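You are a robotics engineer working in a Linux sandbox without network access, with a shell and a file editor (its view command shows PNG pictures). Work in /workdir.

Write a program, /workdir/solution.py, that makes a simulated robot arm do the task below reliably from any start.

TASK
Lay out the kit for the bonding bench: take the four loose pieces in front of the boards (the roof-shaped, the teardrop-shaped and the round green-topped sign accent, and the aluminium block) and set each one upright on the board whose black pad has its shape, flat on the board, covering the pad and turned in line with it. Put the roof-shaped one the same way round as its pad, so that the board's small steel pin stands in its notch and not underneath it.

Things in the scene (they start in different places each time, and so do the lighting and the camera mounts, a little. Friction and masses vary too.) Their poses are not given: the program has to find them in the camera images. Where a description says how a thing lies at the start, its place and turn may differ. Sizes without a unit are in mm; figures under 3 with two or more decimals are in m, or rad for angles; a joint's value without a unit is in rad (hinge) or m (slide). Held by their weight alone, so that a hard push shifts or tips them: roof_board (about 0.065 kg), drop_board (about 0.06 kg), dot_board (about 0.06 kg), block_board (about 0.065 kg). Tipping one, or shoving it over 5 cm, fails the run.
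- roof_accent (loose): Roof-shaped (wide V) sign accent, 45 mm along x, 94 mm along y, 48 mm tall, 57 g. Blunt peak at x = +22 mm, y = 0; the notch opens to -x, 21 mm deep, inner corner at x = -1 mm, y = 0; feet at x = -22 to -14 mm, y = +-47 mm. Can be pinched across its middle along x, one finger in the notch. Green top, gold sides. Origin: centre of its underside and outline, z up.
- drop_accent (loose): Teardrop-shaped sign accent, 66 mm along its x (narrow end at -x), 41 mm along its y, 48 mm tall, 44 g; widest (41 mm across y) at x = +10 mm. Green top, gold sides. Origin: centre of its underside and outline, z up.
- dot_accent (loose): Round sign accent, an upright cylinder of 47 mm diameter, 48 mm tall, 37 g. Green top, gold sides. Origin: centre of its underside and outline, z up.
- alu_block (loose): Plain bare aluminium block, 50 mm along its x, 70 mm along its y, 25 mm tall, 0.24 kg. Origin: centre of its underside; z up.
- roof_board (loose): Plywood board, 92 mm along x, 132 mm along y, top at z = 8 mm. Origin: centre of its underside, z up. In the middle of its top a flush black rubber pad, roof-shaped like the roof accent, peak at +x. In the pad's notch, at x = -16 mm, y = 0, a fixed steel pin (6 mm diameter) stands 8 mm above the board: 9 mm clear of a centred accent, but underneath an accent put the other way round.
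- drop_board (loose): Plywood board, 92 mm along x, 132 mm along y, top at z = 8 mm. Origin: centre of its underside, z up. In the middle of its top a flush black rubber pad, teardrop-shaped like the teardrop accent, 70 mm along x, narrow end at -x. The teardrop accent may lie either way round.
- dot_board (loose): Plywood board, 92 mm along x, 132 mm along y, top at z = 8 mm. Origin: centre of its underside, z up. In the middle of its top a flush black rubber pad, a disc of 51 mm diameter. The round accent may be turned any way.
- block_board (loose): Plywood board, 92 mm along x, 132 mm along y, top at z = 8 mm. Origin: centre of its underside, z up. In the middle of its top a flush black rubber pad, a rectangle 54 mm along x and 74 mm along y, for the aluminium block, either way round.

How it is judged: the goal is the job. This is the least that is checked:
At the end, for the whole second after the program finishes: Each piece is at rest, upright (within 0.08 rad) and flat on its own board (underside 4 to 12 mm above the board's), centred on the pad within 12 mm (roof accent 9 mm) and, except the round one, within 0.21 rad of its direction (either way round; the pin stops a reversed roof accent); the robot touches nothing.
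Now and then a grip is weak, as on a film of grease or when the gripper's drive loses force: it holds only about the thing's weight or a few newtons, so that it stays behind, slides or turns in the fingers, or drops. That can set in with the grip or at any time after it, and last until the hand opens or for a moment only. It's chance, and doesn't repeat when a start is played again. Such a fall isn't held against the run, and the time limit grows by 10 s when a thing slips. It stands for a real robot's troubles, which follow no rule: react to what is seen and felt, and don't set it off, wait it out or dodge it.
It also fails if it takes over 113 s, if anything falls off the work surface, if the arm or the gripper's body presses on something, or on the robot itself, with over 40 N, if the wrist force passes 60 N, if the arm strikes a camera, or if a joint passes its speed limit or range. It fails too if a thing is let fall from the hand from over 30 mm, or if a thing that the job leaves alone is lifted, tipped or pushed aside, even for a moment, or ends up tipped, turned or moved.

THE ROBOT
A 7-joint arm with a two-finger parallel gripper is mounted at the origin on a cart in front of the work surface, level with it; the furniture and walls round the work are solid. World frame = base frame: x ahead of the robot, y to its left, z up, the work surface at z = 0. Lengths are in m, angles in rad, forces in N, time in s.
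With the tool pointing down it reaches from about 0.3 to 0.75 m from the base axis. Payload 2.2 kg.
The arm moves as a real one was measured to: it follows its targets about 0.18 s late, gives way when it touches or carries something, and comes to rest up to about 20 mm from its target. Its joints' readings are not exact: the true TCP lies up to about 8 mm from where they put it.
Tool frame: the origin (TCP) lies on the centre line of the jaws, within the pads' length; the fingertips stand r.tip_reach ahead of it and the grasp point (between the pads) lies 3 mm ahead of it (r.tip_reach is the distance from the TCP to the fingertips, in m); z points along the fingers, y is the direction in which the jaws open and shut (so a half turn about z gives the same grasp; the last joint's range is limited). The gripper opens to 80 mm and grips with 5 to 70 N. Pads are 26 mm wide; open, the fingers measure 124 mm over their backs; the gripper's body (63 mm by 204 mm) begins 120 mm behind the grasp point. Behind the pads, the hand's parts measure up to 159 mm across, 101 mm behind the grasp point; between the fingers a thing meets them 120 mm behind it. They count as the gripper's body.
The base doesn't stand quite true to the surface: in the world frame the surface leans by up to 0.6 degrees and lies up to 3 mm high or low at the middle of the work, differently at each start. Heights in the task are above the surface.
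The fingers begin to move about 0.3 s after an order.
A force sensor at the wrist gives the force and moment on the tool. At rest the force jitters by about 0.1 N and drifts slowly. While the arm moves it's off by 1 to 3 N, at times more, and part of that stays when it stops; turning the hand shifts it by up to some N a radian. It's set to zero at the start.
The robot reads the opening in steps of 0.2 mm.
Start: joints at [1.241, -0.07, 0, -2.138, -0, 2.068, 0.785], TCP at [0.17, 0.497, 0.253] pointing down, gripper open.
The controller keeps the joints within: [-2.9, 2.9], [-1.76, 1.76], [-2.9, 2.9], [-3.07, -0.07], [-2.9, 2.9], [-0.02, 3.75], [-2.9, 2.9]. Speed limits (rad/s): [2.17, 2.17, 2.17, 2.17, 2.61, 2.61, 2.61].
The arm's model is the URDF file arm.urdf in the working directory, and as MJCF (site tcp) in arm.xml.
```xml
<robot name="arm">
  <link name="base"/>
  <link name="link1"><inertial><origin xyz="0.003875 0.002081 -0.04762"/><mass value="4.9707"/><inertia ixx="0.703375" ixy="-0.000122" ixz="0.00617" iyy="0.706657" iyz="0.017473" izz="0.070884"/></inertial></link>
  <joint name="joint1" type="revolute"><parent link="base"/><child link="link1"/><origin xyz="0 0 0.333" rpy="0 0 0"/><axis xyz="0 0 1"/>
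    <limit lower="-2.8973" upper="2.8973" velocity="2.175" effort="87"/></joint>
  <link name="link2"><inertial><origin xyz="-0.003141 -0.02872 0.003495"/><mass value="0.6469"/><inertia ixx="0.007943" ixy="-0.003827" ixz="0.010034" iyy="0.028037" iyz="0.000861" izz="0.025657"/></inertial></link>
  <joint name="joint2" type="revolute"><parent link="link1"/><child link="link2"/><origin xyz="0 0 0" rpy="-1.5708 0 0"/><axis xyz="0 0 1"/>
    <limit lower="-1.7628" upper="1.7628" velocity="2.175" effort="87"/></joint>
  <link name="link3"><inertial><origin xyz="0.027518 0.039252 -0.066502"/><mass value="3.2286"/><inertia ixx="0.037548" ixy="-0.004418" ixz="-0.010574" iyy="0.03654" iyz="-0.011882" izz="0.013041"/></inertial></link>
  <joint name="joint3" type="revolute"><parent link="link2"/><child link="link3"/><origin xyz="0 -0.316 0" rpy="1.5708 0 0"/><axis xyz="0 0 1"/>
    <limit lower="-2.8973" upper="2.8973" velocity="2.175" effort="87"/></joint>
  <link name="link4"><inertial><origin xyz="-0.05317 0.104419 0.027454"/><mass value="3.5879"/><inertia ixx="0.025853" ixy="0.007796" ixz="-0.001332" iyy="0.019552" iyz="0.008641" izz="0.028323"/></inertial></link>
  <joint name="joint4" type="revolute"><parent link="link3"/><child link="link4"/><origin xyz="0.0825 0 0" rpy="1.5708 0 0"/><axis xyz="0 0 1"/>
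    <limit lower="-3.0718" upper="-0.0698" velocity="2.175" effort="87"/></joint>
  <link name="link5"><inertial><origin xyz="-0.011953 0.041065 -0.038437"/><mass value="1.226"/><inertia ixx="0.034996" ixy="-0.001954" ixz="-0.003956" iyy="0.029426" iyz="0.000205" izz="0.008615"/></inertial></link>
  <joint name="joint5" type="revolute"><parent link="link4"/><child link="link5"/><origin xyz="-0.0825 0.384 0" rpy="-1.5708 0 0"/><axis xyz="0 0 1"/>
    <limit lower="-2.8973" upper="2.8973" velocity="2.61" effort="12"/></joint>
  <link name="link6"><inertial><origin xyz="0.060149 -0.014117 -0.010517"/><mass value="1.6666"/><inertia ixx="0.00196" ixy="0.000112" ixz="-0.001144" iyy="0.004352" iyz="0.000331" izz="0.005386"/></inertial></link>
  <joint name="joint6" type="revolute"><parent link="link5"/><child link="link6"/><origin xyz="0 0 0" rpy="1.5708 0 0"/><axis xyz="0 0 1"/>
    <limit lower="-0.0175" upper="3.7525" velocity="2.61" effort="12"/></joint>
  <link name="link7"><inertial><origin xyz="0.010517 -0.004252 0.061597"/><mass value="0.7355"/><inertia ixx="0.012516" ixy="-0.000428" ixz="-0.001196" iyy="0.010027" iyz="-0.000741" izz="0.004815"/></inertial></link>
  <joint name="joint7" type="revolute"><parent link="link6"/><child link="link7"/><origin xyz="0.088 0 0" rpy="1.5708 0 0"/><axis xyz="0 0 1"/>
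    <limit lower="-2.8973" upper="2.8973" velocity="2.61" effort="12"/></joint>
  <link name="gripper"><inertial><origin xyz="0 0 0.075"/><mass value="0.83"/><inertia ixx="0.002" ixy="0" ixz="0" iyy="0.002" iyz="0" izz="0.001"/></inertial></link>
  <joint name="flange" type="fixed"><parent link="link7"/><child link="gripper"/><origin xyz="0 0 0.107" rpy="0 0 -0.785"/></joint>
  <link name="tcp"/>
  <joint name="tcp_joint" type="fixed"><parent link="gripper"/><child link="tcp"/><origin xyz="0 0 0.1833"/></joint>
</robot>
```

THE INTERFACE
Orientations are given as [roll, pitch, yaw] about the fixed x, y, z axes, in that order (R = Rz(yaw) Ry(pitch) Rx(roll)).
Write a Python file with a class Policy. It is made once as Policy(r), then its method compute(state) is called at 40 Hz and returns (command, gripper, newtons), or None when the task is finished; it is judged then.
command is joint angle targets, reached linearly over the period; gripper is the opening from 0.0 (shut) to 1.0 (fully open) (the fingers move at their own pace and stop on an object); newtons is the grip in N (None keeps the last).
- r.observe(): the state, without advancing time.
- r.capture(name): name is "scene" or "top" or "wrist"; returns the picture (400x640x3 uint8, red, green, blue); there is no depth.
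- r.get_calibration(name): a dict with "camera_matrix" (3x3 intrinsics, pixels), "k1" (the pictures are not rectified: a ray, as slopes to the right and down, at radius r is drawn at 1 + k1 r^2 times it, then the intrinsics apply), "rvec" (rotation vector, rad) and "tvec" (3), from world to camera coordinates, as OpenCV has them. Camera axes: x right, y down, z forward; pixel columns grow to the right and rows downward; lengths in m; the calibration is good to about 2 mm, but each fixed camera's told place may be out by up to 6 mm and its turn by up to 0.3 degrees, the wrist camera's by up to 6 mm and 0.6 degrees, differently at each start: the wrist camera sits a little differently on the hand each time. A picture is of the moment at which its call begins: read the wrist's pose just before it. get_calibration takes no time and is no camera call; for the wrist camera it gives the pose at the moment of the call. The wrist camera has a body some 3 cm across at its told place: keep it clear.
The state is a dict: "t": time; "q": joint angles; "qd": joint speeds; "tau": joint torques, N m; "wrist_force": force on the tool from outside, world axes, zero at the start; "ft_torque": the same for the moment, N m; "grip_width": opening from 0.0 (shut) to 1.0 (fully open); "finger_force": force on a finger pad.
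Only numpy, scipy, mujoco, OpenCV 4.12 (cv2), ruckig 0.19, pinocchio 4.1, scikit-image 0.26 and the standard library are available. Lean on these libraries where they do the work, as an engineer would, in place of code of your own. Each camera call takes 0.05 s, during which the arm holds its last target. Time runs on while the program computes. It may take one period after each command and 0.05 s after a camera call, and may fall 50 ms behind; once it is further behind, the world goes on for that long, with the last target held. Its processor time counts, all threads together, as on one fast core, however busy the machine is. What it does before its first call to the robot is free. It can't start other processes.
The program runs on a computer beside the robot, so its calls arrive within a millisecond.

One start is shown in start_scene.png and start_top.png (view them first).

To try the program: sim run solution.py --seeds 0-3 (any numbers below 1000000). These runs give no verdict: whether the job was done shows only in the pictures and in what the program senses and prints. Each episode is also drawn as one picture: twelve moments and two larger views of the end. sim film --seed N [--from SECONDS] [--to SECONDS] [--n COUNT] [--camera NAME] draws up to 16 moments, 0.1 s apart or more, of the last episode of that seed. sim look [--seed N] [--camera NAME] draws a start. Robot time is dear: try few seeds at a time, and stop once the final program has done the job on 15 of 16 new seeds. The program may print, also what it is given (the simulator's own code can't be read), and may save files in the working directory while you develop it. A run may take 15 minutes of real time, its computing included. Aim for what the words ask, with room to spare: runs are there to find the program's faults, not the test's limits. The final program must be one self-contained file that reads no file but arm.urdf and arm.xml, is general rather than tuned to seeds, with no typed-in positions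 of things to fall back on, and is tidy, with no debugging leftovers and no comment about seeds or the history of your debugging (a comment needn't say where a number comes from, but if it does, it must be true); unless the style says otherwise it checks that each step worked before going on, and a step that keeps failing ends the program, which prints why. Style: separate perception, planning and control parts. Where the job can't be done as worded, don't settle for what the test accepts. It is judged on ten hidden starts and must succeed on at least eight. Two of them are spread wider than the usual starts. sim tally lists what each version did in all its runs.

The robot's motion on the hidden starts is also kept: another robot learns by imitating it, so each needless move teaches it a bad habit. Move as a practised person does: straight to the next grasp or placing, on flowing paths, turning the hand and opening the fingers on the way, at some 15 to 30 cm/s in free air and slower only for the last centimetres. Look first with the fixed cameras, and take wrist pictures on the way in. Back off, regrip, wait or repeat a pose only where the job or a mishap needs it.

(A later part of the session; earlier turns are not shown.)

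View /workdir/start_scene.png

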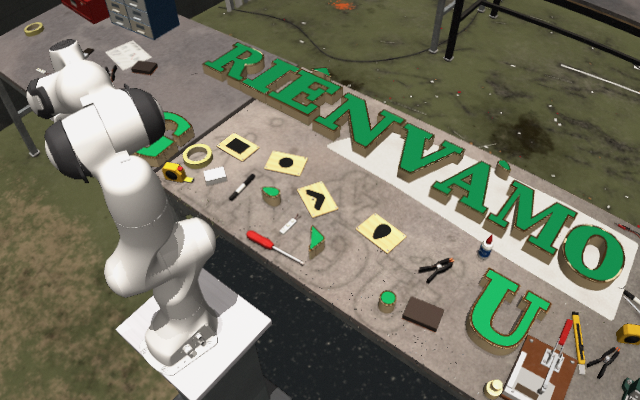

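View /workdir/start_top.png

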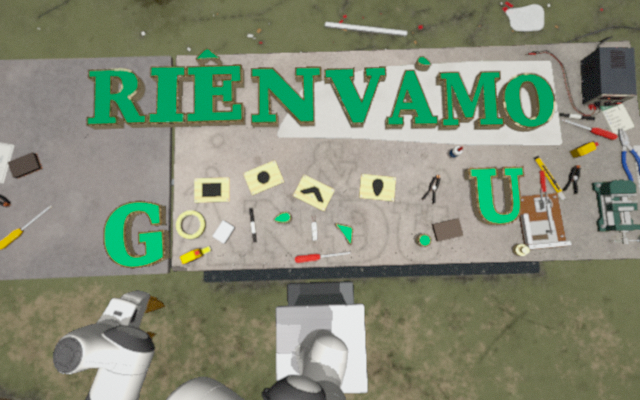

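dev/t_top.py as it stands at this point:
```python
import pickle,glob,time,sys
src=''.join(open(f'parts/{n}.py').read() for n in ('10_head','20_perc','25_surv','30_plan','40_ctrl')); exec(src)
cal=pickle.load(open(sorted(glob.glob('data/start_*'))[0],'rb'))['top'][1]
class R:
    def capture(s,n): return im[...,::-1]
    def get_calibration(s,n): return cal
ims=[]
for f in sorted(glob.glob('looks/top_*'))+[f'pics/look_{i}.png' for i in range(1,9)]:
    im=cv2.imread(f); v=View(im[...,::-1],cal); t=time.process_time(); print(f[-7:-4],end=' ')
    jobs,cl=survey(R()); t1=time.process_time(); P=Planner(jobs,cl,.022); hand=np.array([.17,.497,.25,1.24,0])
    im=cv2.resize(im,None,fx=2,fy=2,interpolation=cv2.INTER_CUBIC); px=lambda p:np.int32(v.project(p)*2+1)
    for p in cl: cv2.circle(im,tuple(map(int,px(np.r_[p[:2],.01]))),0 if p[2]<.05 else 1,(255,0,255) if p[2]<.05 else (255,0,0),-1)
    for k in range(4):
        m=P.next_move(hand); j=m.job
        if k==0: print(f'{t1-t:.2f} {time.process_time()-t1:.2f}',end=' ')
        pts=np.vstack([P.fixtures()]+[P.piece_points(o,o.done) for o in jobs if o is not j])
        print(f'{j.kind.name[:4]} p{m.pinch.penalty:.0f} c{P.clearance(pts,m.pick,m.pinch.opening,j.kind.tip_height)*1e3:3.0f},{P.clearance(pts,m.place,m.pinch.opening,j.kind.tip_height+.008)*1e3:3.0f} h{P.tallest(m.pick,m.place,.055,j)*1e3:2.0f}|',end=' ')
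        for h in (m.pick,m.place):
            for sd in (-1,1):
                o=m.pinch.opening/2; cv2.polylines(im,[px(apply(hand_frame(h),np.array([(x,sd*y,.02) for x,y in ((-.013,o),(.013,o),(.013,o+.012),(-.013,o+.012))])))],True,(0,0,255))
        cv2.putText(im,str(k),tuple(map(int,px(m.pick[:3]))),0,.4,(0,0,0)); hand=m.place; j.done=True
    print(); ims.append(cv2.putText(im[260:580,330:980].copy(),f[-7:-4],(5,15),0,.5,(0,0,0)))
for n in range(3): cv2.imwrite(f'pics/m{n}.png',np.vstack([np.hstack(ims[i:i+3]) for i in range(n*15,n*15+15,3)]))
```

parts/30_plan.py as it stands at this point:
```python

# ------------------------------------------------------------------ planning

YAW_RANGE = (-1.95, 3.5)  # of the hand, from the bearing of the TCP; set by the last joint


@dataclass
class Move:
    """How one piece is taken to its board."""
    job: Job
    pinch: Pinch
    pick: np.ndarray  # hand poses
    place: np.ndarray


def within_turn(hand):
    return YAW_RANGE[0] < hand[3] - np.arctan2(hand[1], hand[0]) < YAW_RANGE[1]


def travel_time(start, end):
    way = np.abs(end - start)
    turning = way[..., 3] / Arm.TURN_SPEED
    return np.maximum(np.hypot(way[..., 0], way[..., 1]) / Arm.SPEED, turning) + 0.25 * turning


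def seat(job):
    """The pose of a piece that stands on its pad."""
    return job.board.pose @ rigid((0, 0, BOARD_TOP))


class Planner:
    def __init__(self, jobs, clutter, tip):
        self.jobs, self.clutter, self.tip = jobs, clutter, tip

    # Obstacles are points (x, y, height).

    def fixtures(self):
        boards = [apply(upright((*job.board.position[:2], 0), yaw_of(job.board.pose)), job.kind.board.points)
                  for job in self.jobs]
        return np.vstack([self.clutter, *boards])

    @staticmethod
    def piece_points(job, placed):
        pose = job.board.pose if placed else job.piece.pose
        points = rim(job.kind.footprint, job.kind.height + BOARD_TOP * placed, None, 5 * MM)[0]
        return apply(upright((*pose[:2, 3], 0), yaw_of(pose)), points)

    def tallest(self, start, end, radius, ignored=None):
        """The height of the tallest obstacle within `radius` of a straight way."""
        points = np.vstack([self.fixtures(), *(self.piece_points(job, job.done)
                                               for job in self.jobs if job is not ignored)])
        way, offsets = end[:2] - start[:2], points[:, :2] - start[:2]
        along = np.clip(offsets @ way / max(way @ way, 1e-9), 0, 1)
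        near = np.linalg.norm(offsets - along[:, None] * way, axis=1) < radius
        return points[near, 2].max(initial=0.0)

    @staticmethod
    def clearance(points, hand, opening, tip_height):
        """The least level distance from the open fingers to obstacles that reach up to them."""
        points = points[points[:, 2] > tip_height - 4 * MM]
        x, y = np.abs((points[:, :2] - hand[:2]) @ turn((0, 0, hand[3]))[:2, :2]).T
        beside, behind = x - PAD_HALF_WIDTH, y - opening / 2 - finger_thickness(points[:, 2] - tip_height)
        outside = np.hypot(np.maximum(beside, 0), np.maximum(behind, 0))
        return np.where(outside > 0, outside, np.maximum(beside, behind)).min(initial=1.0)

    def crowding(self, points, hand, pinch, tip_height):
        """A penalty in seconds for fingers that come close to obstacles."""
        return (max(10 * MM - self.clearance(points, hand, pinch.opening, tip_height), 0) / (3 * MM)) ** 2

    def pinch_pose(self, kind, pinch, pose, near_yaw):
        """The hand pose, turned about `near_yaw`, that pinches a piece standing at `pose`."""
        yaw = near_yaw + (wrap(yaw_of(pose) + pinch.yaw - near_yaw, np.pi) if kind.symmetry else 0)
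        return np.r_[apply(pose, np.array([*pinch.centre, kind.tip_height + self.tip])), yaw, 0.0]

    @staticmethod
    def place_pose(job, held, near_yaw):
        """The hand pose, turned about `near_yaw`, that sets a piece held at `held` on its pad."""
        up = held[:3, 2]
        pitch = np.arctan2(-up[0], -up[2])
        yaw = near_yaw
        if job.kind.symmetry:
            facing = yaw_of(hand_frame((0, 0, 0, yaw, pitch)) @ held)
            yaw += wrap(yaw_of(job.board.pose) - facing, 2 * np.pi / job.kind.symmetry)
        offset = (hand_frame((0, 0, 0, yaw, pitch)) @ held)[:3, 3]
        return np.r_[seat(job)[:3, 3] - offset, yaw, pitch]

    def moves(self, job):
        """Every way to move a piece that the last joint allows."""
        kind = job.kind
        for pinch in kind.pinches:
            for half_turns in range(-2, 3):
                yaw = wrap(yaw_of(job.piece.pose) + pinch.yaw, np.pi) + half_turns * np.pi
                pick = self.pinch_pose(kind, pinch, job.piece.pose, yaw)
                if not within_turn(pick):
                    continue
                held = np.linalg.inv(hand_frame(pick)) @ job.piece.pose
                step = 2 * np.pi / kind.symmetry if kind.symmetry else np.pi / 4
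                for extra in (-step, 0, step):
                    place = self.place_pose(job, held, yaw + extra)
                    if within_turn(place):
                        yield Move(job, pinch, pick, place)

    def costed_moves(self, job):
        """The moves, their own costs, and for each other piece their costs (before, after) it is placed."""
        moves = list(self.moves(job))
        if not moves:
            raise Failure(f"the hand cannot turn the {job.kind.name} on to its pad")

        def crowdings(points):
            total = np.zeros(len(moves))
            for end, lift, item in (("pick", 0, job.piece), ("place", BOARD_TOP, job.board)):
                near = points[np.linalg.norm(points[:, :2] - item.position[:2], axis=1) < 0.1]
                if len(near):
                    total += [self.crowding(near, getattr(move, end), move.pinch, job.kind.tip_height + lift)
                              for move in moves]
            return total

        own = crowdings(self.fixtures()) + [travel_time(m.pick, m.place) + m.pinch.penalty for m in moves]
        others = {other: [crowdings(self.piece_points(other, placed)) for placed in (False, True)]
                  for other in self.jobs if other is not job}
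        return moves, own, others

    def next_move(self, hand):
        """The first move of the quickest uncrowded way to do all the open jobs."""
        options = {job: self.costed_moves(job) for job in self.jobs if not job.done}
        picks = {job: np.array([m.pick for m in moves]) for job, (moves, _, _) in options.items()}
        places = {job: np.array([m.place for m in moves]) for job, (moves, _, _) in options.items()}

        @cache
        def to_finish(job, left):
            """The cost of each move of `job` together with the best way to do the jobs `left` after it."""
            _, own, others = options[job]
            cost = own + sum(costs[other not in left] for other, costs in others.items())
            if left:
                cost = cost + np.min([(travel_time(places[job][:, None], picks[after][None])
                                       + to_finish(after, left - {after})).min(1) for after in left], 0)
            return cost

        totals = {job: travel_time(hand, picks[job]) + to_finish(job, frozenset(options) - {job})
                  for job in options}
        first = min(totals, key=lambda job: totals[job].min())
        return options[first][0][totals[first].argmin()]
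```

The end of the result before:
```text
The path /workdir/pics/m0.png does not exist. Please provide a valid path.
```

```bash
cd /workdir; cat > dev/j.py <<'E'
exec(''.join(open(f'parts/{n}.py').read() for n in ('10_head','40_ctrl')).replace('-q[2]]','Q3-q[2]]'))
np.set_printoptions(precision=2,suppress=True)
k=Kinematics()
for r in (.33,.4,.5,.6,.7,.76):
  for z in (.04,.13):
    o=[]
    for Q3 in (0,.3,.6,.9):
        q=k.inverse(np.array([r,0,z,0,0]),np.array([0,.3,0,-2.2,0,2.5,.785]),30); o.append(q[6]-.785)
    print(r,z,np.array(o),q)
E
python3 dev/j.py; sed -i 's/YAW_RANGE = (-1.95, 3.5)/YAW_RANGE = (-2.4, 3.95)/' parts/30_plan.py; OMP_NUM_THREADS=1 python3 dev/t_top.py | tail -15
```

View /workdir/pics/m0.png

```text
0.33 0.04 [ 0.   -0.1  -0.21 -0.34] [-0.76 -0.25  0.9  -2.93  0.5   2.72  0.45]
0.33 0.13 [-0.   -0.15 -0.32 -0.51] [-0.8  -0.71  0.9  -2.86  0.7   2.23  0.27]
0.4 0.04 [ 0. -0. -0. -0.] [-0.9  -0.    0.9  -2.73  0.    2.73  0.78]
0.4 0.13 [ 0.   -0.09 -0.19 -0.32] [-0.86 -0.39  0.9  -2.67  0.44  2.37  0.46]
0.5 0.04 [0.   0.1  0.21 0.38] [-0.94  0.37  0.9  -2.38 -0.53  2.55  1.16]
0.5 0.13 [0.   0.01 0.02 0.04] [-0.9   0.04  0.9  -2.37 -0.05  2.4   0.82]
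0.6 0.04 [0.   0.14 0.3  0.47] [-0.85  0.69  0.9  -1.99 -0.74  2.31  1.26]
0.6 0.13 [0.   0.08 0.17 0.29] [-0.84  0.45  0.9  -1.99 -0.44  2.23  1.08]
0.7 0.04 [0.   0.15 0.29 0.43] [-0.68  0.97  0.9  -1.53 -0.83  2.08  1.22]
0.7 0.13 [0.   0.11 0.23 0.35] [-0.67  0.8   0.9  -1.51 -0.66  1.99  1.14]
0.76 0.04 [-0.    0.13  0.25  0.35] [-0.52  1.15  0.9  -1.15 -0.87  1.93  1.13]
0.76 0.13 [-0.    0.1   0.21  0.3 ] [-0.51  1.02  0.9  -1.12 -0.76  1.82  1.09]
133 0.57 0.21 roun p0 c 12, 94 h80| alum p0 c 51, 24 h56| tear p0 c 33,108 h56| roof p0 c 40, 31 h56| 
134 0.56 0.22 roun p0 c 17, 85 h80| alum p0 c 46, 21 h48| roof p0 c 50, 61 h 8| tear p0 c 26,106 h80| 
135 0.55 0.21 roof p0 c 46,112 h48| tear p0 c 21, 77 h80| roun p0 c 43,137 h 8| alum p0 c 58, 24 h 8| 
136 0.56 0.17 roun p0 c 58, 96 h25| tear p0 c 50,113 h 8| roof p0 c227,109 h 8| alum p0 c 68, 70 h 8| 
137 0.57 0.18 alum p0 c 24, 66 h80| tear p0 c 38,102 h33| roof p0 c 75, 89 h56| roun p0 c 59, 78 h30| 
138 0.57 0.21 roof p0 c 28, 94 h 8| alum p0 c 40, 82 h30| tear p0 c 22, 61 h 8| roun p0 c137, 97 h 8| 
139 0.55 0.23 roun p0 c 16, 96 h80| alum p0 c 38, 74 h48| tear p0 c 38, 72 h48| roof p0 c 75, 50 h56| 
k_1 0.55 0.21 roof p0 c 29,130 h48| tear p0 c 42, 97 h25| roun p0 c 23, 93 h30| alum p0 c 59, 89 h56| 
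k_2 0.55 0.23 tear p0 c 73, 98 h48| roof p0 c 46, 18 h56| alum p0 c 55, 79 h 8| roun p0 c 73, 66 h30| 
k_3 0.57 0.22 roun p0 c 56, 58 h 8| alum p0 c 45, 84 h 8| roof p0 c 58, 37 h 8| tear p0 c 43, 47 h30| 
k_4 0.55 0.16 tear p1 c-11, 93 h80| roof p0 c 49,142 h 8| alum p0 c 65, 59 h56| roun p0 c 51, 88 h 8| 
k_5 0.53 0.17 tear p0 c 62,143 h48| roun p0 c 77,120 h 8| alum p0 c 27, 80 h48| roof p0 c109, 61 h 8| 
k_6 0.54 0.15 tear p0 c 66,140 h48| alum p0 c 22, 60 h 8| roof p0 c145, 81 h30| roun p0 c 46, 44 h 8| 
k_7 0.55 0.21 alum p0 c 33, 65 h 8| tear p0 c 80, 70 h 8| roun p0 c 50, 84 h 8| roof p0 c 34, 66 h 8| 
k_8 0.56 0.24 alum p0 c 34, 28 h80| tear p0 c 62, 92 h 8| roof p0 c 40, 72 h 8| roun p0 c 19, 80 h 8|
```

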